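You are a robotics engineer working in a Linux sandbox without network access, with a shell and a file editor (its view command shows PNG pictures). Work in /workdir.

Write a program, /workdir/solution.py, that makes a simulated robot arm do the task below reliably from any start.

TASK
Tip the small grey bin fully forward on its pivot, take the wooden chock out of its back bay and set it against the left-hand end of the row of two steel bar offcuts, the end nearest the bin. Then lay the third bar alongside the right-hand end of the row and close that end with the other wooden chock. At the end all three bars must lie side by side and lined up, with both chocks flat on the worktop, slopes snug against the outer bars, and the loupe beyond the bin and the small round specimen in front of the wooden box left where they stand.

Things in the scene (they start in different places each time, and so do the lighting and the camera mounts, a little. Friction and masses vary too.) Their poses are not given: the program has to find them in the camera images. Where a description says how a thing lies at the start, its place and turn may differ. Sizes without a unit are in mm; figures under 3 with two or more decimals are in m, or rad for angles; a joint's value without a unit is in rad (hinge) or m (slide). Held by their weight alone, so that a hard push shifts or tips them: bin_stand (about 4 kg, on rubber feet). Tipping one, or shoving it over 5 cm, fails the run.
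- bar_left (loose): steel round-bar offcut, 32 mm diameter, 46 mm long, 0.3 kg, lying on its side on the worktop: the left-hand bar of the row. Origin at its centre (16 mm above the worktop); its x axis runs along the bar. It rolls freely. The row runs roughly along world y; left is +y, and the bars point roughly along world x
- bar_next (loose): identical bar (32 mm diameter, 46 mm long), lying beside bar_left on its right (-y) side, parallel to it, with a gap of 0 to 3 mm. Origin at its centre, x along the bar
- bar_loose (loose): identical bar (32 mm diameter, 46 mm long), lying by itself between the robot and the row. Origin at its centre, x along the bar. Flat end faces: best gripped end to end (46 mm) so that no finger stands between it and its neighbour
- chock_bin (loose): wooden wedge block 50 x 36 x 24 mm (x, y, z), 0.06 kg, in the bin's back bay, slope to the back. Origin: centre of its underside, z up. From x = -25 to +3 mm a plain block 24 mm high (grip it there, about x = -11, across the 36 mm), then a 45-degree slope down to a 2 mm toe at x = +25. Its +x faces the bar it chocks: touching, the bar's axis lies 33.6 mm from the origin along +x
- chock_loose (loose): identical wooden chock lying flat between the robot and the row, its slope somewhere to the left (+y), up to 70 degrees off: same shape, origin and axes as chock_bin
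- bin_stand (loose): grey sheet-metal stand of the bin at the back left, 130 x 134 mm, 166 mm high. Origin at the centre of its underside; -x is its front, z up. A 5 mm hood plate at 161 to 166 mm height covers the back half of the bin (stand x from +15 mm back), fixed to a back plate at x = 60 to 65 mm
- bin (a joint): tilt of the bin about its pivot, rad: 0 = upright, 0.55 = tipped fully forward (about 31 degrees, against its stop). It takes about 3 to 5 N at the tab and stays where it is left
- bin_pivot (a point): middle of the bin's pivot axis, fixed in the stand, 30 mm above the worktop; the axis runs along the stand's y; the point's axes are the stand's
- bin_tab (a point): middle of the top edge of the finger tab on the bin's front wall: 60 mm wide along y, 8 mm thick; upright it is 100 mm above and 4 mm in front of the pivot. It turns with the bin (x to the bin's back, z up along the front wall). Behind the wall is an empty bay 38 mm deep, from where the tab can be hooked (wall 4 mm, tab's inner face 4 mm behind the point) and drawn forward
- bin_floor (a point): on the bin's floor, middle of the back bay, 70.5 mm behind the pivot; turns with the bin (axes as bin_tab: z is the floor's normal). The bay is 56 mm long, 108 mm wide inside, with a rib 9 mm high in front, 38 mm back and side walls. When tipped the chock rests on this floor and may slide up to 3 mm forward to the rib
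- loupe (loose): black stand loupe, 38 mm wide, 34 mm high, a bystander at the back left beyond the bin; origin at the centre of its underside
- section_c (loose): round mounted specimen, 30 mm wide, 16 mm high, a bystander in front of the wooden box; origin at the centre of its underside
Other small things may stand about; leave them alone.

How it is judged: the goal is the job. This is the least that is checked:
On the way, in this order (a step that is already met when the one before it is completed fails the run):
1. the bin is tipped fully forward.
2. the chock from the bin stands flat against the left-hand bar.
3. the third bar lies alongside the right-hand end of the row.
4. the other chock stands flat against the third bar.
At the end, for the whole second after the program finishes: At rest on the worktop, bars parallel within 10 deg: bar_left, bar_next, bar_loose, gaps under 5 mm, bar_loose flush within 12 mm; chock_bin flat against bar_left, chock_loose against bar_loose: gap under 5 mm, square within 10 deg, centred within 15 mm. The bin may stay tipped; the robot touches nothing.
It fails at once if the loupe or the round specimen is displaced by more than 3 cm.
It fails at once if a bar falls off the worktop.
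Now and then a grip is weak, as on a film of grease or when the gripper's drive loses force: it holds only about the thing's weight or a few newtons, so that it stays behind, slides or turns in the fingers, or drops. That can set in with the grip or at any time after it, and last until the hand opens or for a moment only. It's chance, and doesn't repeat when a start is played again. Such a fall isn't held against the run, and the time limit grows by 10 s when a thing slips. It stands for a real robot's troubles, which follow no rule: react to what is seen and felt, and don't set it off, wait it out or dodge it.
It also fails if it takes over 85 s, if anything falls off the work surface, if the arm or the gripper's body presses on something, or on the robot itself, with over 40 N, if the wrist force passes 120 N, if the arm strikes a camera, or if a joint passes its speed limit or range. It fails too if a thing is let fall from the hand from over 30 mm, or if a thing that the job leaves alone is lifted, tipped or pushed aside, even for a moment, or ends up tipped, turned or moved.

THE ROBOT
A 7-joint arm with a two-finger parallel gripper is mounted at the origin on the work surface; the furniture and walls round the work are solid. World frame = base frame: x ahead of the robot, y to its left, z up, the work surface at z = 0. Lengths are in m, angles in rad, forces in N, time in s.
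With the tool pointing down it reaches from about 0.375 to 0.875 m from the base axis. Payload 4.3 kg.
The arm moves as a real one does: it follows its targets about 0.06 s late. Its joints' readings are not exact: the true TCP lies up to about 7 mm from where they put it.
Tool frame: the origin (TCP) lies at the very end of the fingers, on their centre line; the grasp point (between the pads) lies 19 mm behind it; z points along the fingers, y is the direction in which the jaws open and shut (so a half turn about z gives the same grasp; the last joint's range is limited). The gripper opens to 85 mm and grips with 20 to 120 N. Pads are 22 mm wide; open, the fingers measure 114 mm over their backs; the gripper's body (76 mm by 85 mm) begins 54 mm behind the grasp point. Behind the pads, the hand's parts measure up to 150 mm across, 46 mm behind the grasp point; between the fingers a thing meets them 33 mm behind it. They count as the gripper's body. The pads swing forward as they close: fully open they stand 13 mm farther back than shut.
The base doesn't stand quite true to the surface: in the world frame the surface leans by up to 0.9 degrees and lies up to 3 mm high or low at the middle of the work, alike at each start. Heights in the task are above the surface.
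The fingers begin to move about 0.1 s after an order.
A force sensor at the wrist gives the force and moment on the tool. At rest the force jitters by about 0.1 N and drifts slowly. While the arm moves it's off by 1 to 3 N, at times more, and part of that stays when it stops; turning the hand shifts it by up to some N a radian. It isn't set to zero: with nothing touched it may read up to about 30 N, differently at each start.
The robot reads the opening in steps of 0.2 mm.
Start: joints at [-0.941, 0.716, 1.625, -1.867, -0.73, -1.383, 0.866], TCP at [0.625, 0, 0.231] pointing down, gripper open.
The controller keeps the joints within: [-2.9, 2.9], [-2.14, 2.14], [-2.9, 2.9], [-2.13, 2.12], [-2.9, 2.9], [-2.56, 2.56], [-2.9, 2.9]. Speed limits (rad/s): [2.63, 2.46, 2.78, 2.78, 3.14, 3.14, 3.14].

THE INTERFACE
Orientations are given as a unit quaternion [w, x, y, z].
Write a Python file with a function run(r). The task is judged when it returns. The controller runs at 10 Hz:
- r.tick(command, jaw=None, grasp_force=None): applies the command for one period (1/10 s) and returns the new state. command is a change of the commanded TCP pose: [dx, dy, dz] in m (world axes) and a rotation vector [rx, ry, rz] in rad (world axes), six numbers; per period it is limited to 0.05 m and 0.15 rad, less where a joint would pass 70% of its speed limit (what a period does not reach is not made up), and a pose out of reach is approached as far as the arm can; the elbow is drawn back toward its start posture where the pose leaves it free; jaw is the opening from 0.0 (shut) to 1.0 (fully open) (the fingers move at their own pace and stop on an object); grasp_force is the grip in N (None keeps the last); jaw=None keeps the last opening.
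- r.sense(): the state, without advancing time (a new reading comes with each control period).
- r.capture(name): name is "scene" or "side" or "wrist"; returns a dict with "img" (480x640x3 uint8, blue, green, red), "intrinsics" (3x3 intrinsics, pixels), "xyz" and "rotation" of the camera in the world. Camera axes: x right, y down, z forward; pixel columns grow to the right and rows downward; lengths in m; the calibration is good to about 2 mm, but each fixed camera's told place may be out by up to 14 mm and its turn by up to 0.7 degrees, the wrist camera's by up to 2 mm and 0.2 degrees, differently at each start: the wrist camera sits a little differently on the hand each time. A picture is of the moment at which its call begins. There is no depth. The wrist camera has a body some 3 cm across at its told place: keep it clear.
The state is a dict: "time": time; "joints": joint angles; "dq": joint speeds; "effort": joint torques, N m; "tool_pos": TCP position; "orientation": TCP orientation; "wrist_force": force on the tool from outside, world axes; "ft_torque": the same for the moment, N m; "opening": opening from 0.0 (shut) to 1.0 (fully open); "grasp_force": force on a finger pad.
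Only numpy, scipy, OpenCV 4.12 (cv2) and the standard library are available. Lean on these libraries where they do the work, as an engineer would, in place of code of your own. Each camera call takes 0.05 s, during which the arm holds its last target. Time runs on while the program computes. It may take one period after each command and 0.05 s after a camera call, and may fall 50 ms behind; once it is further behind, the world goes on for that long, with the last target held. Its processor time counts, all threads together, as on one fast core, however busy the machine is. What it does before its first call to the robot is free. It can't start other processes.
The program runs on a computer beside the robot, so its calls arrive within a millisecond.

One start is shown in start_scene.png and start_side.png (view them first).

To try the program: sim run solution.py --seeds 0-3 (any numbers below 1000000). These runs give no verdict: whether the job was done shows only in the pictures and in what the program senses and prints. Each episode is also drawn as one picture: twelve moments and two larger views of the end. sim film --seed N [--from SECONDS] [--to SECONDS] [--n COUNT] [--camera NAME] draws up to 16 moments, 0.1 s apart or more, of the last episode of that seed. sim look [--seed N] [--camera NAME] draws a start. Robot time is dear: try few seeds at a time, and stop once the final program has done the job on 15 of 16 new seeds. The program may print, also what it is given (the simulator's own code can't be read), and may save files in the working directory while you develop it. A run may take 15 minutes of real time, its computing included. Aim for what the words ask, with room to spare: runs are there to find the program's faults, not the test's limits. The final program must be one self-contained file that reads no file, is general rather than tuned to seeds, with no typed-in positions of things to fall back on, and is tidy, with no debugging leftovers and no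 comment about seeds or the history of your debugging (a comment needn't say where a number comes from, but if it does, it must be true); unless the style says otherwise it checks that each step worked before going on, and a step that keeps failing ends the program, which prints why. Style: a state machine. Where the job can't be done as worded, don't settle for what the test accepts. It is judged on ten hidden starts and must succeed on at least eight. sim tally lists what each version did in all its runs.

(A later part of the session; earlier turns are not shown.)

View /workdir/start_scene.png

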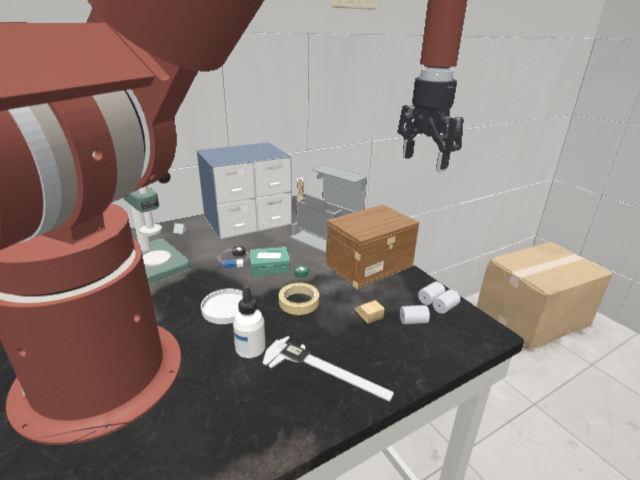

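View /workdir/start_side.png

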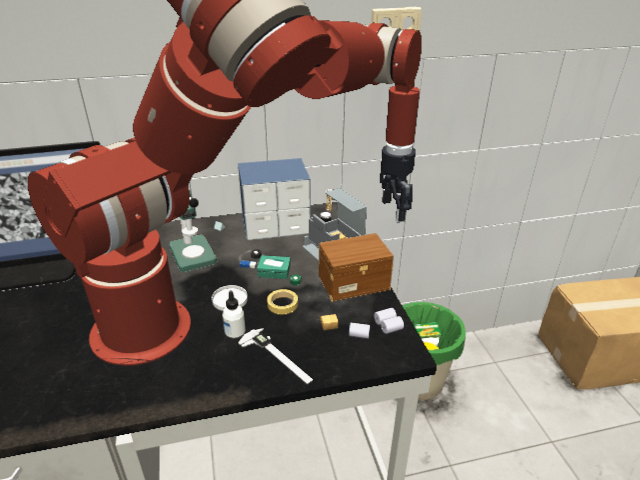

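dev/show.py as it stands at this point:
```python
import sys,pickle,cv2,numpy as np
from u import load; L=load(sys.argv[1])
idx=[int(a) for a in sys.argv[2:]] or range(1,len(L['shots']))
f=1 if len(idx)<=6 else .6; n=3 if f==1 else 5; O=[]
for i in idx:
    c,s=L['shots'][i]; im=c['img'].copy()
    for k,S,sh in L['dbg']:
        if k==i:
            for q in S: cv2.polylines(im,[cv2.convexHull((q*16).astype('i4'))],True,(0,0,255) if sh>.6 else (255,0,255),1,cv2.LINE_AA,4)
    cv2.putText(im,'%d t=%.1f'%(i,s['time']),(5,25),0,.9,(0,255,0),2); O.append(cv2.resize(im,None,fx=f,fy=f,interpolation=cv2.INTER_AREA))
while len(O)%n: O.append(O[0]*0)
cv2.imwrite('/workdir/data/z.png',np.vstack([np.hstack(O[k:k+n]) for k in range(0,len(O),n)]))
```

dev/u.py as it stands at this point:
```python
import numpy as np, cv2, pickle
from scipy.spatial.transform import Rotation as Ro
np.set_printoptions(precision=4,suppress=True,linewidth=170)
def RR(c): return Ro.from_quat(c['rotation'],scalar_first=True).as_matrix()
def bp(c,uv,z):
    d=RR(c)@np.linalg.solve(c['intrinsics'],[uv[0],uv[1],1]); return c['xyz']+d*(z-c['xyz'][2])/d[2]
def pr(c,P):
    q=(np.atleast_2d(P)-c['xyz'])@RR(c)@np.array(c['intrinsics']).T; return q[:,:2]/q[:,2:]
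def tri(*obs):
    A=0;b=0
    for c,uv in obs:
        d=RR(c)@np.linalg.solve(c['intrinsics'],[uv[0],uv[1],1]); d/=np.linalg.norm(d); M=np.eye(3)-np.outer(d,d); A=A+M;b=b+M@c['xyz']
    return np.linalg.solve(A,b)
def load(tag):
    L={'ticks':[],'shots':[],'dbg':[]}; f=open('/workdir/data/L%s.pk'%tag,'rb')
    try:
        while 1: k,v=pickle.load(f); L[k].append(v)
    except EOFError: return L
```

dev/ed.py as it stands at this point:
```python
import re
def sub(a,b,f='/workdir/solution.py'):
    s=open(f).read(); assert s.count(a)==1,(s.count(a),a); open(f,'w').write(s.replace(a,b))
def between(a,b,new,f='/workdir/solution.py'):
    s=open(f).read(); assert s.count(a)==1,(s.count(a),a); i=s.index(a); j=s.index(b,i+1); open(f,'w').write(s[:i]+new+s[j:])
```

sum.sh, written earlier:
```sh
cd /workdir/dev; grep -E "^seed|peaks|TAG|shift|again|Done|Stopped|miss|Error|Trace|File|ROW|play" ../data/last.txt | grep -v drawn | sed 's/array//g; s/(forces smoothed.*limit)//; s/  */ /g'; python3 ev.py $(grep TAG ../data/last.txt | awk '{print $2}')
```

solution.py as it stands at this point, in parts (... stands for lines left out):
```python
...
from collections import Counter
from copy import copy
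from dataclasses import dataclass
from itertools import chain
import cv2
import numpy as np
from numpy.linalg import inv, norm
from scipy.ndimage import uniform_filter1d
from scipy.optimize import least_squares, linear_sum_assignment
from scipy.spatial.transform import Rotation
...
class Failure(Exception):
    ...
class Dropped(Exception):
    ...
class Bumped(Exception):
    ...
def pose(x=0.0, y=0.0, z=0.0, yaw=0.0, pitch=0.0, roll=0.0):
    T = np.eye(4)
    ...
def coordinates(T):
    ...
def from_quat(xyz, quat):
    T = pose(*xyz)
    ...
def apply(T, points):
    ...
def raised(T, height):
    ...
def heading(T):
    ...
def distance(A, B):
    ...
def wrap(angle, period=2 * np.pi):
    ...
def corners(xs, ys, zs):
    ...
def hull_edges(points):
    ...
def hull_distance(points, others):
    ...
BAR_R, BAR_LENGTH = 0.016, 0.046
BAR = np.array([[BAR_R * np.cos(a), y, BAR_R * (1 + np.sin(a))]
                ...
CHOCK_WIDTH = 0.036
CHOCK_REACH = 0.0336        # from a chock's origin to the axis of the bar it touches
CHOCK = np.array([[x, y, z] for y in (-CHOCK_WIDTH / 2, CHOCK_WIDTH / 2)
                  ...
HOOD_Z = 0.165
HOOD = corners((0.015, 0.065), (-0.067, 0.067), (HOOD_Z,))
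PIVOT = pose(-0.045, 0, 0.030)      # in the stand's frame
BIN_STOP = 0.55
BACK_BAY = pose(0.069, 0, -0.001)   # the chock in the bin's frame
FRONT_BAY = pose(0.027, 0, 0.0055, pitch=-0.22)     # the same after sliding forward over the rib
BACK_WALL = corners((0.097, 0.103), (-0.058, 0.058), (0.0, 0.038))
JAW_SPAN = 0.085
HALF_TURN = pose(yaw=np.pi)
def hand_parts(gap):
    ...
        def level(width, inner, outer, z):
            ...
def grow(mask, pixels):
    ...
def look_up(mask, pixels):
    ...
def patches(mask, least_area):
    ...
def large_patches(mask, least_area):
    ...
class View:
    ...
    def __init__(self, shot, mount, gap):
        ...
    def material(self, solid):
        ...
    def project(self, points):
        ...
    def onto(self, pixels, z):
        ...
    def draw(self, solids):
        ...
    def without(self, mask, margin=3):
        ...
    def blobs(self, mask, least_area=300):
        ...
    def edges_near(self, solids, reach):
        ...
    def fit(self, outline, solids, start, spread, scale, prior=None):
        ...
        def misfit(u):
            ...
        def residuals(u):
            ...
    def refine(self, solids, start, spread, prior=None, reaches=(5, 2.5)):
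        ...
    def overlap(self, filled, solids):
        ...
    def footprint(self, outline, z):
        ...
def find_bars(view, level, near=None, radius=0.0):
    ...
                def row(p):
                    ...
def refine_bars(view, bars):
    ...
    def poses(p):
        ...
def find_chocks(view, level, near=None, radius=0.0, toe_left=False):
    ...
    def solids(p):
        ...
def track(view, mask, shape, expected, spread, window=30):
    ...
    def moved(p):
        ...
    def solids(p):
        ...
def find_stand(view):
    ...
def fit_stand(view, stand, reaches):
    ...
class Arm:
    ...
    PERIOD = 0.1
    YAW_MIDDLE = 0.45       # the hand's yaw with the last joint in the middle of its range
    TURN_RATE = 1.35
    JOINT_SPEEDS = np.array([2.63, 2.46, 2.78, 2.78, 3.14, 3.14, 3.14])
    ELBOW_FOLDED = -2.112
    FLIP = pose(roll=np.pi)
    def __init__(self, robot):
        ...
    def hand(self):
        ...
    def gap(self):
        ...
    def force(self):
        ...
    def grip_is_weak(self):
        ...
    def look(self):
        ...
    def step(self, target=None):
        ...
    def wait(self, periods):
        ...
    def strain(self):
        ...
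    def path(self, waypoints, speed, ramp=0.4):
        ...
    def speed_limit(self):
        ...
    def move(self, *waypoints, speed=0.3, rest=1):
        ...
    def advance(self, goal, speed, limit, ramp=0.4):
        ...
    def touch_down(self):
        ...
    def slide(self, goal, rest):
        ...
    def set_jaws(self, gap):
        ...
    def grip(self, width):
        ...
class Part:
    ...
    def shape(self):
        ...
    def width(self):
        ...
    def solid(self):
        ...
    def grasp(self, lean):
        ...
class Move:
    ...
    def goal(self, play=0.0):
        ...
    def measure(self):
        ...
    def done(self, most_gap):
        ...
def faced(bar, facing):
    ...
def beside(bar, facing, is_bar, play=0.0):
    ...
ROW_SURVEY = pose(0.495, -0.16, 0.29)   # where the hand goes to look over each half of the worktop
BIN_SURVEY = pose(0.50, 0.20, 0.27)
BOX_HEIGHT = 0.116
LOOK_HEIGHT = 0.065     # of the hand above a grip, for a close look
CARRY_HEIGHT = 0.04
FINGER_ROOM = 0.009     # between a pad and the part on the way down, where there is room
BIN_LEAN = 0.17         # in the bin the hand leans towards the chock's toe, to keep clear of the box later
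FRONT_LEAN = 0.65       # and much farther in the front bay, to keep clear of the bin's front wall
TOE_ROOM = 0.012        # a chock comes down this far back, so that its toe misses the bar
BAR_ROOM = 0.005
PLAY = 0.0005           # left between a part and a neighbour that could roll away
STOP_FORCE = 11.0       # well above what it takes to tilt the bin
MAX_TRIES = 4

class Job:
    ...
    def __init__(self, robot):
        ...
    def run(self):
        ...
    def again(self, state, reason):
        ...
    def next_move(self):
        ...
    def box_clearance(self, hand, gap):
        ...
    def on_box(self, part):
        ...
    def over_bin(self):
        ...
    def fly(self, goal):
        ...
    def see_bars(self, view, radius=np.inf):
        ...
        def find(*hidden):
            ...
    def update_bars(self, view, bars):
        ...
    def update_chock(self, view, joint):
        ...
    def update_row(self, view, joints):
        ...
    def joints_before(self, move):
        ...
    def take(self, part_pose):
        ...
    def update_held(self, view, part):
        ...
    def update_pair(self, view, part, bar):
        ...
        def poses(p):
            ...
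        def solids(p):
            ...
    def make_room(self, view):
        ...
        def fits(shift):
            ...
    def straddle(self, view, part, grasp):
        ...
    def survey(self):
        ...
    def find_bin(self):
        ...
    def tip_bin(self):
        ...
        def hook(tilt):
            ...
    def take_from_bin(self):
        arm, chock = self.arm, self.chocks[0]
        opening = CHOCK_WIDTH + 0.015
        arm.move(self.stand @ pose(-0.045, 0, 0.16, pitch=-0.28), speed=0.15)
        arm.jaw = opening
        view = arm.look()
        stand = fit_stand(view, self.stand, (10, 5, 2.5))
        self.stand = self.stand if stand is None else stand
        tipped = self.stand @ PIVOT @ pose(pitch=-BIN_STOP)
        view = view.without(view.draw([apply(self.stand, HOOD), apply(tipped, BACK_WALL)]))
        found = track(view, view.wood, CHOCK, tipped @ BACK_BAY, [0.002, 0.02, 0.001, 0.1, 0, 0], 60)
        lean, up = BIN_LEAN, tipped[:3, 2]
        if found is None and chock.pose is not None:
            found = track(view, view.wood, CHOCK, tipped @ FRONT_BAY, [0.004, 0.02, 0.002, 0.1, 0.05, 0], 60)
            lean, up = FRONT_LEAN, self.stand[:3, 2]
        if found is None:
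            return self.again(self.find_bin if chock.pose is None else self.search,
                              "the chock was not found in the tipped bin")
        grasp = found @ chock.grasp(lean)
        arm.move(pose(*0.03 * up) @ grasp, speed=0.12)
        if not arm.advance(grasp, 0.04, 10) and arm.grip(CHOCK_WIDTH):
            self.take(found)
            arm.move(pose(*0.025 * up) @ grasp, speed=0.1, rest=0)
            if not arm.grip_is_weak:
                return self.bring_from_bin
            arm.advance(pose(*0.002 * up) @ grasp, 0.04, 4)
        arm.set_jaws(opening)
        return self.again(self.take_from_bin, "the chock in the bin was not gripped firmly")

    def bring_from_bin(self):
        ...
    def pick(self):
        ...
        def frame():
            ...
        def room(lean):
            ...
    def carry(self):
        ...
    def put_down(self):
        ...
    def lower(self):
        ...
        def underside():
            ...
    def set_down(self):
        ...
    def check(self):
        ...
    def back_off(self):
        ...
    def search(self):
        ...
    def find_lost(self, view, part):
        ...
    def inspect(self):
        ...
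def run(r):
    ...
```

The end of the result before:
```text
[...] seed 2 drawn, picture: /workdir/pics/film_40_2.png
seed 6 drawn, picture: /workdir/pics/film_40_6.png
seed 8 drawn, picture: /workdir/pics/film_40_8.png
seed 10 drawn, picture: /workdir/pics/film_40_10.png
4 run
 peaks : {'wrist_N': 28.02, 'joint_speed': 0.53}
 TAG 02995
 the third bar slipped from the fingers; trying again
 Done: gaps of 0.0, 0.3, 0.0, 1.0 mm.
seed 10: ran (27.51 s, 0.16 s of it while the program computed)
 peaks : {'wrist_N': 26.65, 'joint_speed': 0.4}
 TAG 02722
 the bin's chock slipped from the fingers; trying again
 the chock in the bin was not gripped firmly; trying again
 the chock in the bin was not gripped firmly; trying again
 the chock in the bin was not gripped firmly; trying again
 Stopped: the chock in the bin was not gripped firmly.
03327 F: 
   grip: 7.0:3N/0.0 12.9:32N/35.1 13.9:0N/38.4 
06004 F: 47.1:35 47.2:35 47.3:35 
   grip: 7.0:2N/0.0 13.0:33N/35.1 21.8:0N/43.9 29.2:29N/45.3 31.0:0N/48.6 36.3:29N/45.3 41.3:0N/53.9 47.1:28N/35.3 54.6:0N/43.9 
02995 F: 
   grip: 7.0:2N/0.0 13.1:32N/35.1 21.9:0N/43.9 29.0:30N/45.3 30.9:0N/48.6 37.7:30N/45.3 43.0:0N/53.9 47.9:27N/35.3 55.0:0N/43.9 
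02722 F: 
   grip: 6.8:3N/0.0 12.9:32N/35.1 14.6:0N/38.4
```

```bash
cd /workdir/dev && cat tr.py; python3 tr.py 03327 15 18.5; python3 tr.py 02722 15.5 18; python3 show.py 03327 4 5 6
```

View /workdir/data/z.png

```text
from u import *
import sys
L=load(sys.argv[1]); A=list(map(float,sys.argv[2:]))
for c,k,s in L['ticks']:
    if any(a<=s['time']<=b for a,b in zip(A[::2],A[1::2])): print('%.2f'%s['time'],'d %5.1f %5.1f %5.1f'%tuple(c[:3]*1e3),' p %6.1f %6.1f %6.1f'%tuple(s['tool_pos']*1e3),' F %5.1f %5.1f %5.1f'%tuple(s['wrist_force']-L['ticks'][0][2]['wrist_force']),' gap %.1f/%.0f %.0fN'%(s['opening']*85,k['jaw']*85,s['grasp_force']),'dq %.2f'%np.abs(s['dq']).max())
15.05 d  -1.2  -0.3   3.4  p  489.6  202.9  154.8  F  -0.6  -1.1   0.8  gap 0.0/0 0N dq 0.19
15.15 d   0.0   0.0   0.0  p  491.8  204.5  158.7  F   0.0  -0.3   1.3  gap 0.0/0 0N dq 0.04
15.30 d   0.1  -0.1  -3.0  p  492.4  203.8  157.4  F  -0.7  -0.8   1.0  gap 0.0/51 0N dq 0.06
15.40 d   0.3  -0.1  -6.0  p  493.2  203.6  153.1  F  -0.5  -1.0   1.3  gap 13.3/51 0N dq 0.13
15.50 d   0.4  -0.2  -9.0  p  494.0  203.9  145.2  F  -0.9  -0.5   1.0  gap 28.2/51 0N dq 0.20
15.60 d   0.6  -0.3 -12.0  p  494.6  204.3  134.1  F  -1.1  -1.3   1.4  gap 42.9/51 0N dq 0.25
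15.70 d   0.6  -0.3 -12.0  p  495.3  203.6  120.9  F  -0.1  -0.4   1.6  gap 51.0/51 0N dq 0.28
15.80 d   0.6  -0.3 -12.0  p  495.9  202.6  107.9  F   0.1   0.1   1.7  gap 51.0/51 0N dq 0.26
15.90 d   0.6  -0.3 -12.0  p  496.3  201.9   96.1  F   0.4  -0.1   0.7  gap 51.0/51 0N dq 0.25
16.00 d   0.4  -0.2  -9.3  p  496.9  201.9   85.4  F  -0.4  -1.7   0.2  gap 51.0/51 0N dq 0.21
16.10 d   0.3  -0.2  -6.3  p  497.3  202.5   77.2  F  -0.6  -0.2   0.3  gap 51.0/51 0N dq 0.13
16.20 d   0.2  -0.1  -3.3  p  496.9  202.9   72.3  F  -0.2  -1.0  -0.0  gap 51.0/51 0N dq 0.09
16.30 d   0.0  -0.0  -0.2  p  497.6  202.7   71.2  F  -0.0  -0.8   0.5  gap 51.0/51 0N dq 0.11
16.40 d   0.0   0.0   0.0  p  499.0  203.3   71.9  F   0.1  -1.0   0.2  gap 51.0/51 0N dq 0.07
16.50 d  -0.0  -0.0  -1.0  p  499.9  203.9   72.9  F   0.3  -0.9   0.6  gap 51.0/51 0N dq 0.07
16.60 d  -0.0   0.0  -2.0  p  498.3  203.0   72.0  F  -0.5  -1.1   0.6  gap 51.0/51 0N dq 0.06
16.70 d  -0.0   0.0  -3.0  p  498.3  203.1   70.4  F  -0.6  -0.7   0.8  gap 51.0/51 0N dq 0.10
16.80 d  -0.0   0.0  -4.0  p  498.5  203.0   67.2  F  -0.8  -1.1   0.6  gap 51.0/51 0N dq 0.10
16.90 d  -0.0   0.0  -4.0  p  498.3  202.6   61.9  F  -0.6  -1.3   2.2  gap 51.0/51 0N dq 0.10
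17.00 d  -0.0   0.0  -4.0  p  497.7  202.3   56.4  F   2.8  -0.3   3.1  gap 51.0/51 0N dq 0.10
17.10 d  -0.0   0.0  -4.0  p  498.9  202.8   52.3  F  11.8   2.8  11.7  gap 51.0/51 0N dq 0.12
17.20 d  -0.1   0.1   3.7  p  500.0  203.2   50.5  F  16.4   3.3   6.4  gap 51.0/51 0N dq 0.04
17.30 d  -0.3   0.2   7.5  p  499.0  202.9   52.8  F  11.1   2.5   4.3  gap 51.0/51 0N dq 0.13
17.40 d  -0.4   0.2  11.2  p  496.3  202.2   60.3  F  -0.2  -0.4  -0.1  gap 51.0/51 0N dq 0.24
17.50 d  -0.5   0.3  15.0  p  495.0  201.2   73.9  F  -0.0  -1.3  -1.1  gap 51.0/51 0N dq 0.35
17.60 d  -0.5   0.3  15.0  p  495.1  201.3   91.9  F   1.0  -1.1   1.4  gap 51.0/51 0N dq 0.37
17.70 d  -0.5   0.3  15.0  p  495.0  202.5  108.9  F  -0.2  -1.5  -0.1  gap 51.0/51 0N dq 0.33
17.80 d  -0.5   0.3  15.0  p  494.6  203.5  124.2  F  -0.4  -1.5   0.7  gap 51.0/51 0N dq 0.29
17.90 d  -0.4   0.3  11.8  p  494.1  203.8  138.2  F  -0.9  -1.6   0.7  gap 51.0/51 0N dq 0.25
18.00 d  -0.3   0.2   8.1  p  493.9  204.0  149.4  F  -0.6  -1.2   1.0  gap 51.0/51 0N dq 0.17
18.10 d  -0.2   0.1   4.3  p  493.9  204.8  156.1  F  -0.3  -0.4   0.5  gap 51.0/51 0N dq 0.09
18.20 d  -0.0   0.0   0.3  p  493.7  205.4  158.0  F  -0.3  -0.9   0.8  gap 51.0/51 0N dq 0.01
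18.30 d   0.0   0.0   0.0  p  493.7  205.4  158.0  F  -0.2  -0.6   0.6  gap 51.0/51 0N dq 0.00
18.50 d   0.1  -0.1  -3.0  p  493.5  204.6  156.7  F  -0.1   0.1   0.4  gap 51.0/51 0N dq 0.04
15.51 d   0.1   0.3  -6.0  p  476.6  207.0  152.7  F  -0.5  -0.6   0.8  gap 13.3/51 0N dq 0.14
15.61 d   0.2   0.5  -9.0  p  477.7  207.0  145.1  F  -0.7  -1.6   1.6  gap 28.2/51 0N dq 0.20
15.71 d   0.3   0.7 -12.0  p  476.8  207.2  133.6  F  -1.9  -1.5   2.3  gap 42.9/51 0N dq 0.27
15.81 d   0.3   0.7 -12.0  p  477.1  207.9  120.3  F  -0.2  -1.5  -0.1  gap 51.0/51 0N dq 0.29
15.91 d   0.3   0.7 -12.0  p  477.6  208.2  107.3  F  -0.2  -1.5   0.9  gap 51.0/51 0N dq 0.28
16.01 d   0.3   0.6 -11.7  p  477.4  208.6   95.4  F  -0.2  -1.4   1.8  gap 51.0/51 0N dq 0.24
16.11 d   0.2   0.5  -8.7  p  477.2  210.0   84.8  F   0.0  -1.9   0.2  gap 51.0/51 0N dq 0.21
16.21 d   0.1   0.3  -5.7  p  477.8  210.6   77.4  F   0.5  -1.1   0.6  gap 51.0/51 0N dq 0.19
16.31 d   0.1   0.1  -2.6  p  478.0  210.8   73.6  F  -1.1  -0.5   0.1  gap 51.0/51 0N dq 0.16
16.41 d   0.0   0.0   0.0  p  479.4  211.6   72.9  F  -0.9  -0.7   0.3  gap 51.0/51 0N dq 0.16
16.51 d   0.0   0.0  -1.0  p  480.1  211.9   73.8  F  -0.4  -0.6   0.8  gap 51.0/51 0N dq 0.14
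16.61 d   0.0   0.0  -2.0  p  478.6  211.3   73.2  F  -0.9  -0.5   1.3  gap 51.0/51 0N dq 0.12
16.71 d   0.0   0.0  -3.0  p  478.1  211.2   71.0  F  -1.0  -0.6   1.2  gap 51.0/51 0N dq 0.10
16.81 d   0.0   0.0  -4.0  p  478.5  211.4   68.5  F  -0.6  -0.3   1.2  gap 51.0/51 0N dq 0.11
16.91 d   0.0   0.0  -4.0  p  479.0  211.5   64.1  F  -0.4  -1.0   1.3  gap 51.0/51 0N dq 0.11
17.01 d   0.0   0.0  -4.0  p  478.4  210.9   58.7  F  -0.5  -0.6   0.5  gap 51.0/51 0N dq 0.10
17.11 d   0.0   0.0  -4.0  p  478.4  210.6   53.8  F   9.6   1.3   8.6  gap 51.0/51 0N dq 0.14
17.21 d   0.0   0.0  -3.5  p  480.2  211.4   50.4  F  11.6   5.5  16.1  gap 51.0/51 0N dq 0.09
17.31 d  -0.1  -0.1   3.7  p  480.9  211.9   48.7  F  17.9   7.5   9.4  gap 51.0/51 0N dq 0.07
17.41 d  -0.2  -0.3   7.5  p  480.0  211.1   51.2  F  12.2   5.2   8.9  gap 51.0/51 0N dq 0.14
17.51 d  -0.3  -0.4  11.2  p  477.2  209.9   58.6  F   0.1   0.2  -0.0  gap 51.0/51 0N dq 0.25
17.61 d  -0.4  -0.6  15.0  p  475.6  208.0   71.6  F  -1.8  -1.4  -1.0  gap 51.0/51 0N dq 0.35
17.71 d  -0.4  -0.6  15.0  p  475.8  206.9   88.8  F  -2.1  -1.4   0.6  gap 51.0/51 0N dq 0.37
17.81 d  -0.4  -0.6  15.0  p  475.8  206.9  105.6  F  -0.5  -0.8   1.7  gap 51.0/51 0N dq 0.34
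17.91 d  -0.4  -0.6  15.0  p  475.6  207.0  120.9  F   0.5  -2.0  -0.1  gap 51.0/51 0N dq 0.31
```

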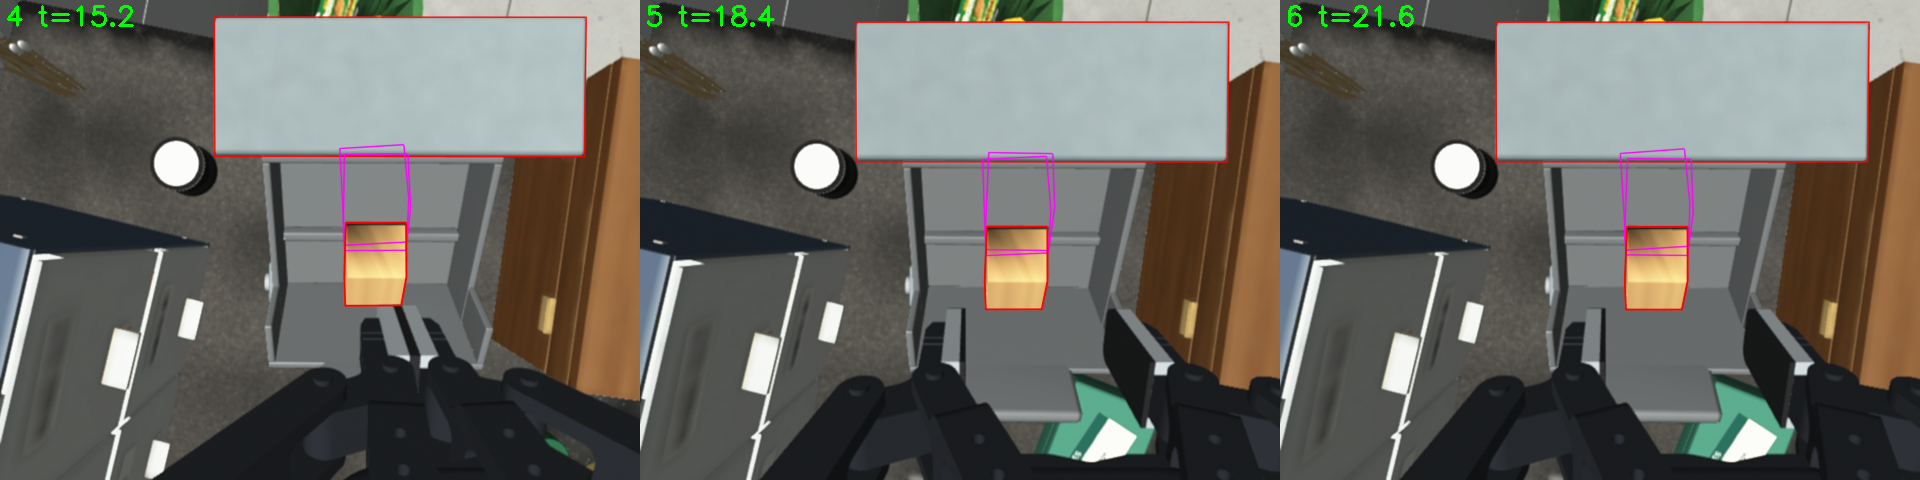

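```bash
cd /workdir/dev && python3 - <<'E'
import sys; sys.path.insert(0,'..')
from u import *; import solution as S
from solution import *
def H(s): return from_quat(s['tool_pos'],s['orientation'])@Arm.FLIP
def mk(L,i):
    c,s=L['shots'][i]; m=inv(H(s))@from_quat(c['xyz'],c['rotation']); return View(c,m,s['opening']*.085)
for tag,i,ts in (('03327',4,(16.9,17.0,17.1,17.2)),('02722',4,(17.01,17.11,17.21,17.31))):
    L=load(tag); st=find_stand(mk(L,2)); v=mk(L,i); s2=fit_stand(v,st,(10,5,2.5))
    tp=s2@PIVOT@pose(pitch=-BIN_STOP)
    v=v.without(v.draw([apply(s2,HOOD),apply(tp,BACK_WALL)]))
    f=track(v,v.wood,CHOCK,tp@FRONT_BAY,[0.004, 0.02, 0.002, 0.1, 0.05, 0],60)
    print('goal',coordinates(inv(tp)@f@Part('c',False).grasp(.65)),(f@Part('c',False).grasp(.65))[:3,3])
    for c,k,s in L['ticks']:
        if any(abs(s['time']-t)<.03 for t in ts):
            g=inv(tp)@H(s); R=H(s)[:3,:3]
            s0=[q for _,_,q in L['ticks'] if abs(q['time']-16.6)<.03][0]
            print(coordinates(g),'pad',apply(g,[-.011,0,.0067]),'body',apply(g,[-.038,0,.073]),'F',(s['wrist_force']-s0['wrist_force'])@R,'M',(s['ft_torque']-s0['ft_torque'])@R)
E
```

```text
goal [ 0.0107 -0.0031  0.0111  0.0086  0.4414 -0.0024] [0.4974 0.2022 0.0418]
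[ 0.0221 -0.0028  0.0277  0.0086  0.4387 -0.002 ] pad [ 0.015  -0.0029  0.0385] body [ 0.0187 -0.0027  0.11  ] F [ 0.0778 -0.1578  1.5551] M [ 0.0113 -0.022   0.0232]
[ 0.0186 -0.0031  0.0234  0.0087  0.441  -0.0027] pad [ 0.0115 -0.0031  0.0341] body [ 0.0154 -0.0029  0.1056] F [3.6429 0.1727 2.0677] M [-0.0537 -0.4541  0.1831]
[ 0.0175 -0.0028  0.0192  0.01    0.4385 -0.0017] pad [ 0.0104 -0.0029  0.0299] body [ 0.0141 -0.0027  0.1014] F [13.9905  1.3317  9.585 ] M [-0.0587 -1.8334  0.2238]
[ 0.0176 -0.0026  0.017   0.0097  0.4353 -0.0013] pad [ 0.0104 -0.0027  0.0277] body [ 0.0139 -0.0026  0.0992] F [18.0435  0.98    3.7509] M [ 0.0436 -2.5608  0.2855]
goal [ 0.0121  0.0033  0.0127  0.011   0.4577 -0.0031] [0.4777 0.2105 0.0433]
[ 0.0208  0.0035  0.0254  0.0111  0.4562 -0.0027] pad [0.0139 0.0034 0.0363] body [0.0189 0.0037 0.1077] F [ 0.2475 -0.1952 -0.8644] M [ 0.019  -0.0176 -0.0086]
[ 0.0182  0.0033  0.0213  0.0096  0.4567 -0.0038] pad [0.0113 0.0032 0.0322] body [0.0163 0.0035 0.1036] F [11.2747 -0.9595  6.2356] M [ 0.2317 -1.6638 -0.6223]
[ 0.018   0.0036  0.0174  0.009   0.4529 -0.0034] pad [0.0111 0.0035 0.0282] body [0.0158 0.0038 0.0997] F [14.9881  2.5459 13.4258] M [ 1.0225 -1.9954 -0.7855]
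[ 0.0179  0.0039  0.0156  0.0081  0.4501 -0.0033] pad [0.0109 0.0039 0.0264] body [0.0154 0.0041 0.0978] F [20.8975  3.0356  6.0839] M [ 0.8468 -2.9916 -1.0883]
```

```bash
cd /workdir/dev && python3 - <<'E'
from ed import *
sub("lean, up = BIN_LEAN, tipped[:3, 2]","grip, up = chock.grasp(BIN_LEAN), tipped[:3, 2]")
sub("lean, up = FRONT_LEAN, self.stand[:3, 2]","grip, up = pose(0.012) @ chock.grasp(FRONT_LEAN), self.stand[:3, 2]")
sub("grasp = found @ chock.grasp(lean)","grasp = found @ grip")
sub("to keep clear of the bin's front wall","to keep clear of the bin's tall front")
E
cd ..; cat solution.py dev/wrap.py dev/inj.py > dev/t.py; sim run dev/t.py --seeds 2,10 > data/last.txt; cat data/last.txt >> data/all.txt; grep -vE "refine" data/last.txt | sed 's/array//g' | cut -c1-220; bash dev/sum.sh | tail -4
```

```text
seed 2: ran (63.68 s, 0.33 s of it while the program computed)
  peaks (forces smoothed over 0.04 s; joint_speed as a share of its limit): {'wrist_N': 45.27, 'joint_speed': 0.52}
  printed:
    TAG 03327
      0.1 s  survey
      1.3 s  find_bin
      4.2 s  tip_bin
      8.9 s  take_from_bin
     14.3 s  bring_from_bin
    INJECT 14.3 [0.5253 0.2128 0.0871]
             the bin's chock slipped from the fingers; trying again
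     14.7 s  take_from_bin
     19.1 s  bring_from_bin
     22.6 s  put_down
     25.0 s  pick
    ROW [("bin's", ([ 7. , -2.8, -8.9]))]
     28.6 s  carry
     29.2 s  set_down
     33.2 s  check
    ROW [('next ', ([ 2.1, -0.7, -7.9])), ("bin's", ([ 3. ,  0. , -0.1]))]
     33.2 s  pick
             the third bar was not where it had been seen; trying again
     37.0 s  search
    ROW []
     38.6 s  pick
     42.9 s  carry
     45.0 s  lower
     46.0 s  set_down
     49.7 s  check
    ROW [('next ', ([ 1.2, -0.8, -0.9])), ('third', ([ 1.3, -0.2, -8.3]))]
     49.7 s  pick
     53.8 s  carry
     55.6 s  lower
     56.6 s  set_down
     61.6 s  check
    ROW [('third', ([ 0.4, -0.6,  8.6])), ('loose', ([ 1.6,  1.1, -0.8]))]
     61.6 s  inspect
    ROW [('next ', ([ 0. , -1. , 10.1])), ("bin's", ([ 0.3,  0. , -5.1])), ('third', ([ 0.6,  0. , -3. ])), ('loose', ([ 1.8,  1.4, -6.1]))]
    Done: gaps of 0.0, 0.3, 0.6, 1.8 mm.
seed 10: ran (63.05 s, 0.1 s of it while the program computed)
  peaks (forces smoothed over 0.04 s; joint_speed as a share of its limit): {'wrist_N': 37.53, 'joint_speed': 0.5}
  printed:
    TAG 02722
      0.1 s  survey
      1.3 s  find_bin
      4.0 s  tip_bin
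      8.9 s  take_from_bin
     13.7 s  bring_from_bin
    INJECT 14.4 [0.483  0.2099 0.118 ]
             the bin's chock slipped from the fingers; trying again
     14.8 s  take_from_bin
     18.6 s  bring_from_bin
     22.1 s  put_down
     25.5 s  pick
    ROW [("bin's", ([  8.9,  -3.2, -14.6]))]
     29.4 s  carry
     30.1 s  set_down
     34.2 s  check
    ROW [('next ', ([ 2.3, -0.2, 12.4])), ("bin's", ([  2.3,   0.2, -21.4]))]
     34.2 s  pick
     41.2 s  carry
     43.1 s  lower
     44.2 s  set_down
     47.6 s  check
    ROW [('next ', ([ 1.8, -0.3, 22. ])), ('third', ([ 0.9, -0.1, -1. ]))]
     47.6 s  pick
     52.6 s  carry
     55.0 s  lower
     56.0 s  set_down
     60.8 s  check
    ROW [('next ', ([-0. ,  0. ,  7.4])), ("bin's", ([-0.5,  0.2, -4.3])), ('third', ([-0.2, -0.4, -2.9])), ('loose', ([ 0.8,  0.5, 12.1]))]
     60.8 s  inspect
    ROW [('next ', ([0.5, 0.2, 1.1])), ("bin's", ([ 0. ,  0.4, -4.3])), ('third', ([-0.6, -0.4, -0.8])), ('loose', ([0.6, 0.5, 4.1]))]
    Done: gaps of 0.5, 0.0, 0.0, 0.6 mm.
seed 2 drawn, picture: /workdir/pics/film_42_2.png
seed 10 drawn, picture: /workdir/pics/film_42_10.png
2 run
03327 F: 30.2:46 30.3:46 30.4:46 30.6:46 30.6:41 30.8:37 
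   grip: 7.0:2N/0.0 12.9:32N/35.1 13.1:14N/35.5 13.3:0N/43.9 13.5:33N/35.1 14.5:0N/38.4 18.4:32N/35.1 24.9:0N/48.2 28.4:27N/35.3 32.0:0N/43.9 42.1:31N/45.3 42.3:14N/45.5 42.5:0N/53.9 42.7:30N/45.3 48.5:0N/53.9 53.6:26N/35.3 60.4:0N/43.9 
02722 F: 29.2:30 31.1:37 31.1:39 31.3:39 31.4:39 31.5:39 31.6:34 31.7:32 
   grip: 6.8:3N/0.0 12.9:32N/35.1 14.6:0N/38.4 17.9:31N/35.1 25.4:0N/48.4 29.2:27N/35.3 33.0:0N/43.9 41.0:29N/45.3 46.5:0N/53.9 51.9:28N/35.3 52.0:10N/35.7 52.2:0N/43.9 52.5:28N/35.3 59.6:0N/43.9
```

```bash
cd /workdir/dev && python3 tr.py 03327 28.5 31.2; python3 tr.py 02722 30.0 32; sed -n '/33.2 s  pick/,/42.9 s/p;/61.6 s  check/,/Done/p' ../data/last.txt; python3 show.py 03327 9 10 11 12 18 19
```

View /workdir/data/z.png

```text
28.50 d   0.0   0.0   0.0  p  562.9 -101.2   10.0  F  -3.1  -0.2  26.5  gap 35.3/0 27N dq 0.00
28.60 d   0.0   0.0   0.0  p  562.9 -101.2   10.0  F  -3.2  -0.2  26.4  gap 35.3/0 27N dq 0.00
28.70 d   0.5   0.6   0.5  p  562.9 -101.2   10.0  F  -3.2  -0.4  26.4  gap 35.3/0 27N dq 0.00
28.80 d   0.9   1.2   1.0  p  562.9 -101.2   10.0  F  -2.5  -6.4  25.3  gap 35.3/0 27N dq 0.00
28.90 d   1.2   1.5   1.4  p  562.9 -100.7   10.0  F   0.4  -5.6  17.7  gap 35.3/0 26N dq 0.02
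29.00 d   0.7   0.9   0.9  p  562.7  -99.0   10.2  F  -0.2  -1.1   0.1  gap 35.1/0 28N dq 0.04
29.10 d   0.2   0.3   0.3  p  562.3  -97.0   10.5  F  -0.3  -1.2  -0.3  gap 35.1/0 28N dq 0.04
29.20 d   0.0   0.0   0.0  p  563.1  -96.0   11.4  F  -0.8  -1.2   0.3  gap 35.1/0 28N dq 0.03
29.30 d  -0.0  -0.0  -0.4  p  565.1  -96.4   12.5  F  -0.5  -1.4  -0.4  gap 35.1/0 28N dq 0.02
29.40 d   0.0   0.0  -0.4  p  566.1  -96.4   13.0  F  -0.5  -0.9  -0.1  gap 35.1/0 28N dq 0.01
29.50 d   0.0   0.0  -0.4  p  566.2  -96.1   13.0  F  -0.4  -0.8  -0.0  gap 35.1/0 28N dq 0.01
29.60 d   0.0   0.0  -0.4  p  566.3  -95.8   13.0  F  -0.8  -1.1   0.0  gap 35.1/0 28N dq 0.01
29.70 d   0.0   0.0  -0.4  p  566.3  -95.5   13.0  F  -0.6  -0.8  -0.2  gap 35.1/0 28N dq 0.00
29.80 d   0.0   0.0  -0.4  p  566.3  -95.4   12.9  F  -0.7  -0.9  -0.2  gap 35.1/0 28N dq 0.01
29.90 d   0.0   0.0  -0.4  p  566.2  -96.2   12.3  F  -0.9  -1.1  -0.3  gap 35.1/0 28N dq 0.03
30.00 d   0.0   0.0  -0.4  p  565.9  -97.1   11.3  F  -0.7  -1.3   0.1  gap 35.1/0 28N dq 0.02
30.10 d   0.0   0.0  -0.4  p  565.7  -97.1   10.3  F  -0.6  -1.2  -0.5  gap 35.1/0 28N dq 0.03
30.20 d   0.0   0.0  -0.4  p  566.0  -97.0    9.9  F -11.6   2.8  44.6  gap 35.1/0 33N dq 0.01
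30.30 d   0.0   0.0   1.4  p  566.0  -96.9    9.9  F -12.9  -0.2  43.9  gap 35.1/0 33N dq 0.00
30.45 d  -0.0  -0.2   0.2  p  566.0  -96.9    9.9  F -13.0  -0.4  44.1  gap 35.1/0 33N dq 0.00
30.55 d  -0.1  -0.4   0.3  p  566.0  -96.9    9.9  F -13.0  -0.2  43.9  gap 35.1/0 33N dq 0.00
30.65 d  -0.1  -0.7   0.3  p  566.0  -96.9    9.9  F  -7.5  -1.5  40.3  gap 35.1/0 33N dq 0.01
30.75 d  -0.2  -0.9   0.3  p  566.0  -96.9    9.9  F  -5.4  -1.3  36.7  gap 35.1/0 32N dq 0.02
30.85 d  -0.2  -1.1   0.2  p  566.1  -97.1    9.9  F  -0.9   4.8  19.8  gap 35.1/0 30N dq 0.03
30.95 d  -0.3  -1.3   0.3  p  565.9  -98.0   10.0  F   0.2   4.1  17.6  gap 35.1/0 30N dq 0.03
31.05 d  -0.3  -1.6   0.3  p  565.7  -99.5   10.0  F   0.2   1.5   8.1  gap 35.1/0 29N dq 0.03
31.15 d  -0.3  -1.4   0.1  p  565.4 -101.2   10.0  F  -0.0   1.3   7.0  gap 35.1/0 29N dq 0.03
30.05 d   0.0   0.0   0.0  p  582.6  -52.5   12.1  F  -0.3  -1.0   0.6  gap 35.3/0 28N dq 0.02
30.15 d   0.0   0.0  -0.4  p  582.8  -52.7   12.3  F  -0.6  -0.7  -0.1  gap 35.3/0 28N dq 0.00
30.25 d   0.0   0.0  -0.4  p  582.8  -52.7   12.3  F  -0.5  -0.7   0.0  gap 35.3/0 28N dq 0.00
30.35 d   0.0   0.0  -0.4  p  582.8  -52.8   12.3  F  -0.7  -0.8   0.3  gap 35.3/0 28N dq 0.00
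30.45 d   0.0   0.0  -0.4  p  582.8  -52.6   12.2  F  -0.6  -0.9   0.2  gap 35.3/0 28N dq 0.01
30.55 d   0.0   0.0  -0.4  p  582.8  -52.0   11.9  F  -0.4  -0.6  -0.1  gap 35.3/0 28N dq 0.01
30.65 d   0.0   0.0  -0.4  p  582.5  -52.3   11.1  F  -0.3  -0.5  -0.0  gap 35.3/0 28N dq 0.02
30.75 d   0.0   0.0  -0.4  p  582.1  -53.2   10.1  F  -0.5  -0.9   0.2  gap 35.3/0 28N dq 0.03
30.85 d   0.0   0.0  -0.4  p  581.9  -53.6    9.4  F  -0.7  -1.0   0.6  gap 35.3/0 28N dq 0.02
30.95 d   0.0   0.0  -0.4  p  582.5  -53.2    9.1  F  -0.6  -0.6   0.2  gap 35.3/0 28N dq 0.02
31.05 d   0.0   0.0  -0.4  p  582.7  -53.2    8.9  F -10.2   0.0  35.1  gap 35.3/0 32N dq 0.00
31.15 d   0.0   0.0   1.2  p  582.7  -53.2    8.9  F -10.9  -2.7  36.9  gap 35.3/0 32N dq 0.00
31.30 d  -0.1  -0.2   0.3  p  582.7  -53.2    8.9  F -11.0  -2.4  37.0  gap 35.3/0 32N dq 0.00
31.40 d  -0.1  -0.4   0.3  p  582.7  -53.2    8.9  F -11.0  -2.6  37.1  gap 35.3/0 32N dq 0.00
31.50 d  -0.2  -0.7   0.3  p  582.7  -53.2    8.9  F -11.0  -2.4  37.0  gap 35.3/0 32N dq 0.00
31.60 d  -0.3  -0.9   0.3  p  582.8  -53.2    8.9  F  -6.0  -2.1  33.3  gap 35.3/0 32N dq 0.01
31.70 d  -0.4  -1.1   0.2  p  582.8  -53.3    8.9  F  -2.8   8.6  30.3  gap 35.3/0 31N dq 0.03
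31.80 d  -0.4  -1.3   0.3  p  582.8  -54.1    9.0  F  -0.1   5.3  20.1  gap 35.3/0 30N dq 0.02
31.90 d  -0.5  -1.5   0.3  p  582.7  -55.7    9.0  F  -0.2   1.5   7.8  gap 35.3/0 29N dq 0.03
32.00 d  -0.5  -1.4   0.1  p  582.5  -57.7    9.2  F  -0.0  -0.6   0.1  gap 35.3/0 28N dq 0.04
     33.2 s  pick
           9 refine 0.89 [-0.0014 -0.0005  0.0001 -0.0029]
           9 refine 0.89 [-0.0014 -0.0005  0.0001 -0.0029]
             the third bar was not where it had been seen; trying again
     37.0 s  search
           10 refine 1.0 [-0.0007 -0.      0.0025 -0.0339 -0.0001  0.0019 -0.0296]
           10 refine 0.98 [-0.0021 -0.0004 -0.0002  0.0102]
           10 refine 0.98 [-0.0021 -0.0004 -0.0002  0.0102]
           10 refine 0.98 [-0.0021 -0.0004 -0.0002  0.0102]
    ROW []
     38.6 s  pick
           11 refine 1.0 [-0.0011 -0.0005 -0.0003  0.0013]
           11 refine 1.0 [-0.0011 -0.0005 -0.0003  0.0013]
     42.9 s  carry
     61.6 s  check
           20 refine 1.0 [ 0.0006 -0.0009  0.0001 -0.0044 -0.0003  0.0001  0.0152]
           20 refine 0.92 [-0.0016  0.0011 -0.     -0.0008]
    ROW [('third', array([ 0.4, -0.6,  8.6])), ('loose', array([ 1.6,  1.1, -0.8]))]
     61.6 s  inspect
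           21 refine 0.99 [ 0.0001  0.0006  0.0001 -0.0129  0.0002 -0.0003 -0.0099 -0.0008  0.0001 -0.0199]
           21 refine 0.97 [-0.0003 -0.     -0.     -0.005 ]
           21 refine 0.92 [-0.0002  0.0003 -0.     -0.0052]
    ROW [('next ', array([ 0. , -1. , 10.1])), ("bin's", array([ 0.3,  0. , -5.1])), ('third', array([ 0.6,  0. , -3. ])), ('loose', array([ 1.8,  1.4, -6.1]))]
    Done: gaps of 0.0, 0.3, 0.6, 1.8 mm.
```

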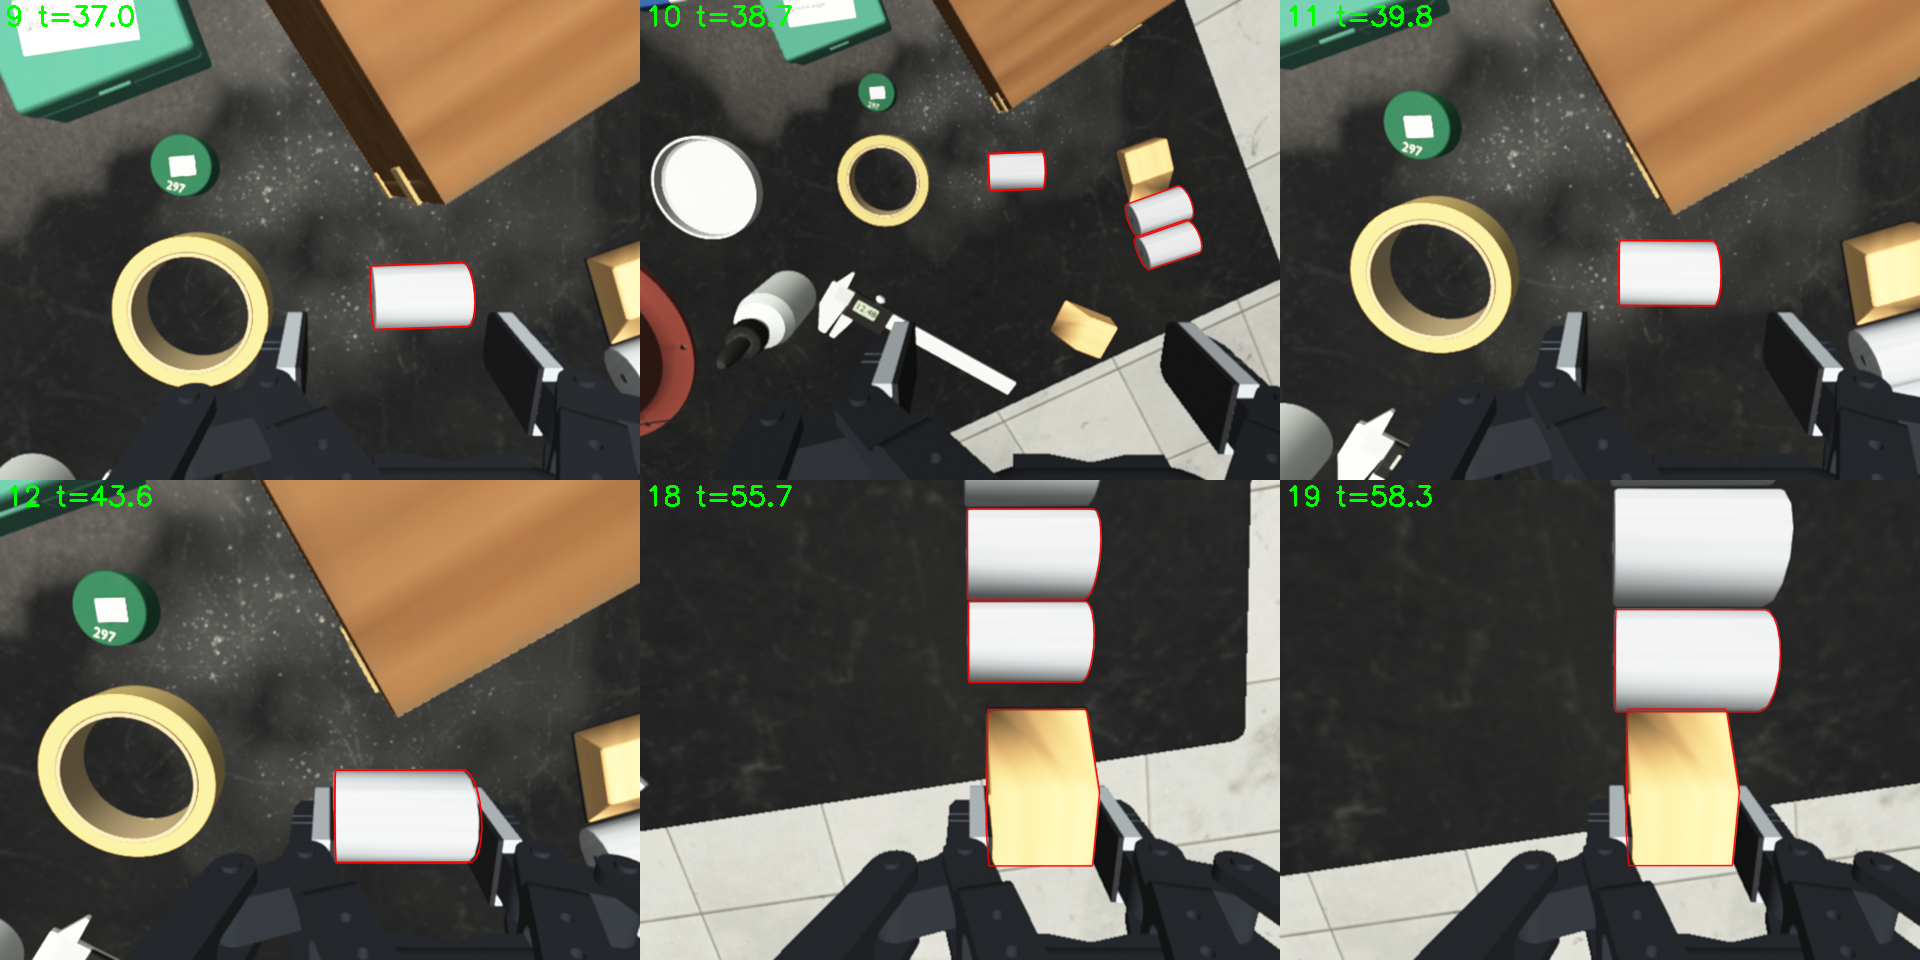

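```bash
cd /workdir/dev && python3 - <<'E'
import sys; sys.path.insert(0,'..')
from u import *; import solution as S
from solution import *
def H(s): return from_quat(s['tool_pos'],s['orientation'])@Arm.FLIP
def mk(L,i):
    c,s=L['shots'][i]; m=inv(H(s))@from_quat(c['xyz'],c['rotation']); return View(c,m,s['opening']*.085)
L=load('03327')
for i in (1,6,7,8,9,10,11): print(i,round(L['shots'][i][1]['time'],1),[coordinates(T)[:4] for T in find_bars(mk(L,i),0)])
E
python3 tr.py 03327 21.5 26.5; sim film --seed 2 --from 21 --to 28 --n 12 --camera side
```

```text
1 1.4 [array([ 0.4587, -0.0586, -0.001 ,  1.0887]), array([ 0.5493, -0.1821,  0.0009,  1.4052]), array([ 0.5537, -0.1497,  0.0009,  1.4164])]
6 26.1 [array([ 0.448 , -0.0512, -0.0001,  1.0688]), array([ 0.5523, -0.1855,  0.0005,  1.4005]), array([ 0.5572, -0.1516,  0.0005,  1.4109])]
7 30.4 [array([ 0.5524, -0.1854, -0.    ,  1.3986]), array([ 0.5573, -0.1516, -0.    ,  1.4103])]
8 33.3 [array([ 0.4475, -0.0503, -0.0001,  1.0566]), array([ 0.5517, -0.1869, -0.0012,  1.3998]), array([ 0.5565, -0.1531, -0.0012,  1.4078])]
9 37.0 [array([ 0.4617, -0.0631, -0.0013,  1.0901])]
10 38.7 [array([ 0.5512, -0.189 , -0.0007,  1.4129]), array([ 0.5557, -0.1564, -0.0007,  1.4167]), array([ 0.4619, -0.0617, -0.0021,  1.0966])]
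11 39.8 [array([ 0.4613, -0.0638, -0.001 ,  1.0927])]
21.50 d   4.3 -19.6  -0.2  p  541.0  -10.6  143.8  F   1.1  -0.5  -0.9  gap 35.1/0 31N dq 0.98
21.60 d   4.3 -19.6  -0.2  p  545.3  -30.3  143.5  F  -1.5  -1.2  -0.5  gap 35.1/0 31N dq 0.98
21.70 d   4.3 -19.6  -0.2  p  549.0  -49.9  143.6  F  -1.4  -1.8   0.9  gap 35.1/0 31N dq 0.97
21.80 d   4.3 -19.6  -0.2  p  554.4  -70.1  145.2  F  -0.4  -1.8  -1.3  gap 35.1/0 31N dq 0.96
21.90 d   4.1 -18.8  -1.3  p  561.0  -91.1  145.2  F   0.4  -2.9   1.8  gap 35.1/0 31N dq 0.93
22.00 d   0.9  -3.9 -24.0  p  563.7 -108.7  137.8  F  -0.0  -4.0   1.4  gap 35.1/0 31N dq 0.55
22.10 d   0.0   0.0 -27.9  p  563.6 -113.1  112.6  F  -0.5  -3.0   1.5  gap 35.1/0 31N dq 0.54
22.20 d   0.0   0.0 -20.4  p  562.0 -107.0   83.5  F  -0.8  -1.3  -0.2  gap 35.1/0 31N dq 0.45
22.30 d   0.0   0.0 -12.9  p  561.5 -101.3   63.3  F  -0.4  -0.6  -1.3  gap 35.1/0 31N dq 0.33
22.40 d   0.0   0.0  -4.6  p  561.5 -100.5   53.1  F  -0.5  -1.2  -0.4  gap 35.1/0 31N dq 0.31
22.50 d   0.0   0.0   0.0  p  561.8 -101.5   51.3  F  -0.8  -1.2  -0.9  gap 35.1/0 31N dq 0.33
22.60 d   0.0   0.0   0.0  p  562.3 -102.1   52.8  F  -0.6  -1.6  -0.4  gap 35.1/0 31N dq 0.32
22.70 d  -0.0   0.0  -1.2  p  563.0 -102.9   53.8  F  -0.5  -0.9   0.3  gap 35.1/0 31N dq 0.30
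22.80 d   0.0   0.0  -2.5  p  563.2 -103.6   52.7  F  -0.8  -1.3   0.2  gap 35.1/0 31N dq 0.29
22.90 d   0.0   0.0  -3.7  p  562.2 -103.1   49.2  F  -0.8  -1.4   0.1  gap 35.1/0 31N dq 0.28
23.00 d   0.0   0.0  -5.0  p  561.0 -102.3   44.2  F  -1.3  -1.3   0.1  gap 35.1/0 31N dq 0.29
23.10 d   0.0   0.0  -5.0  p  560.6 -102.1   38.5  F  -0.7  -1.1  -0.2  gap 35.1/0 31N dq 0.29
23.20 d   0.0   0.0  -5.0  p  560.5 -102.0   33.2  F  -0.2  -0.8  -0.1  gap 35.1/0 31N dq 0.28
23.30 d   0.0   0.0  -5.0  p  560.6 -102.0   28.4  F  -0.7  -0.8  -0.0  gap 35.1/0 31N dq 0.28
23.40 d   0.0   0.0  -5.0  p  560.7 -102.1   23.6  F  -0.4  -0.3  -0.1  gap 35.1/0 31N dq 0.28
23.50 d   0.0   0.0  -3.8  p  560.6 -102.2   19.1  F  -0.7  -1.2   0.3  gap 35.1/0 31N dq 0.26
23.60 d   0.0   0.0  -2.5  p  560.4 -102.0   15.7  F  -0.3  -1.0   0.1  gap 35.1/0 31N dq 0.24
23.70 d   0.0   0.0  -1.3  p  560.5 -101.9   13.8  F  -0.4  -0.9   0.1  gap 35.1/0 31N dq 0.22
23.80 d   0.0   0.0  -0.0  p  560.6 -102.0   13.4  F  -0.4  -1.0   0.0  gap 35.1/0 31N dq 0.20
23.90 d  -0.0   0.0  -0.4  p  560.8 -102.2   13.8  F  -0.7  -0.9   0.2  gap 35.1/0 31N dq 0.19
24.00 d   0.0   0.0  -0.4  p  560.9 -102.5   13.6  F  -0.6  -1.1  -0.0  gap 35.1/0 31N dq 0.18
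24.10 d   0.0   0.0  -0.4  p  560.8 -102.6   12.9  F  -0.3  -1.1  -0.1  gap 35.1/0 31N dq 0.16
24.20 d   0.0   0.0  -0.4  p  560.8 -102.4   12.1  F  -0.5  -1.1   0.3  gap 35.1/0 31N dq 0.15
24.30 d   0.0   0.0  -0.4  p  560.9 -102.2   11.6  F  -0.5  -0.9  -0.1  gap 35.1/0 31N dq 0.14
24.40 d   0.0   0.0  -0.4  p  561.2 -102.2   11.2  F  -0.5  -1.2  -0.1  gap 35.1/0 31N dq 0.14
24.50 d   0.0   0.0  -0.4  p  561.5 -102.3   10.8  F  -0.6  -1.1   0.8  gap 35.1/0 31N dq 0.13
24.60 d   0.0   0.0  -0.4  p  561.9 -102.2   10.5  F  -2.3  -1.4   9.9  gap 35.1/0 32N dq 0.11
24.70 d   0.0   0.0   0.7  p  562.4 -102.2   10.5  F  -2.1  -1.9   8.0  gap 35.1/0 32N dq 0.11
24.80 d   0.0   0.0   0.0  p  562.5 -102.3   10.9  F  -0.4  -0.8  -0.2  gap 35.1/54 31N dq 0.11
24.90 d   0.0   0.0   0.0  p  561.7 -102.4   10.9  F  -0.5  -0.8   0.6  gap 48.2/54 0N dq 0.10
25.00 d   0.0   0.0   0.0  p  561.2 -102.4   10.8  F  -0.4  -0.7   0.6  gap 53.9/54 0N dq 0.09
25.10 d   0.1   0.4   3.1  p  559.9 -102.2   10.7  F  -0.4  -2.0  -0.1  gap 53.9/54 0N dq 0.31
25.20 d   0.2   0.7   6.2  p  559.5 -101.4   13.5  F   0.1  -0.9  -1.2  gap 53.9/54 0N dq 0.54
25.30 d   0.3   1.1   9.4  p  559.6 -100.3   20.5  F  -0.6  -0.8  -1.3  gap 53.9/54 0N dq 0.88
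25.40 d   0.3   1.4  12.5  p  558.3 -100.3   31.2  F  -0.3  -0.7  -1.0  gap 53.9/54 0N dq 1.10
25.50 d   0.3   1.4  12.5  p  558.2 -101.0   46.3  F  -2.2  -0.7   1.1  gap 53.9/54 0N dq 1.34
25.60 d   0.3   1.2   9.9  p  561.7 -100.3   63.1  F  -0.7  -0.9   2.1  gap 53.9/54 0N dq 1.23
25.70 d   0.2   0.8   6.8  p  564.4  -97.0   74.1  F  -0.6  -0.7   2.7  gap 53.9/54 0N dq 0.85
25.80 d   0.1   0.4   3.7  p  562.7  -92.7   76.7  F  -1.0  -0.3   1.0  gap 53.9/54 0N dq 0.43
25.90 d   0.0   0.0   0.3  p  561.6  -90.1   76.2  F  -0.3  -0.6   0.6  gap 53.9/54 0N dq 0.05
26.00 d   0.0   0.0   0.0  p  560.5  -92.1   74.7  F  -0.1  -0.9   0.4  gap 53.9/54 0N dq 0.08
26.20 d   0.0  -0.5  -1.9  p  560.8  -96.9   73.4  F  -0.5  -0.9   0.5  gap 53.9/54 0N dq 0.02
26.30 d   0.0  -1.0  -3.9  p  560.7  -97.2   72.0  F  -0.9  -0.7   0.6  gap 53.9/54 0N dq 0.05
26.40 d   0.1  -1.5  -5.8  p  561.3  -99.3   67.8  F  -0.7  -0.6   0.7  gap 53.9/54 0N dq 0.15
26.50 d   0.1  -1.6  -6.4  p  562.5 -101.0   61.1  F  -0.6  -0.6   0.7  gap 53.9/54 0N dq 0.14
picture: /workdir/dev/pics/part_1_2.png
```

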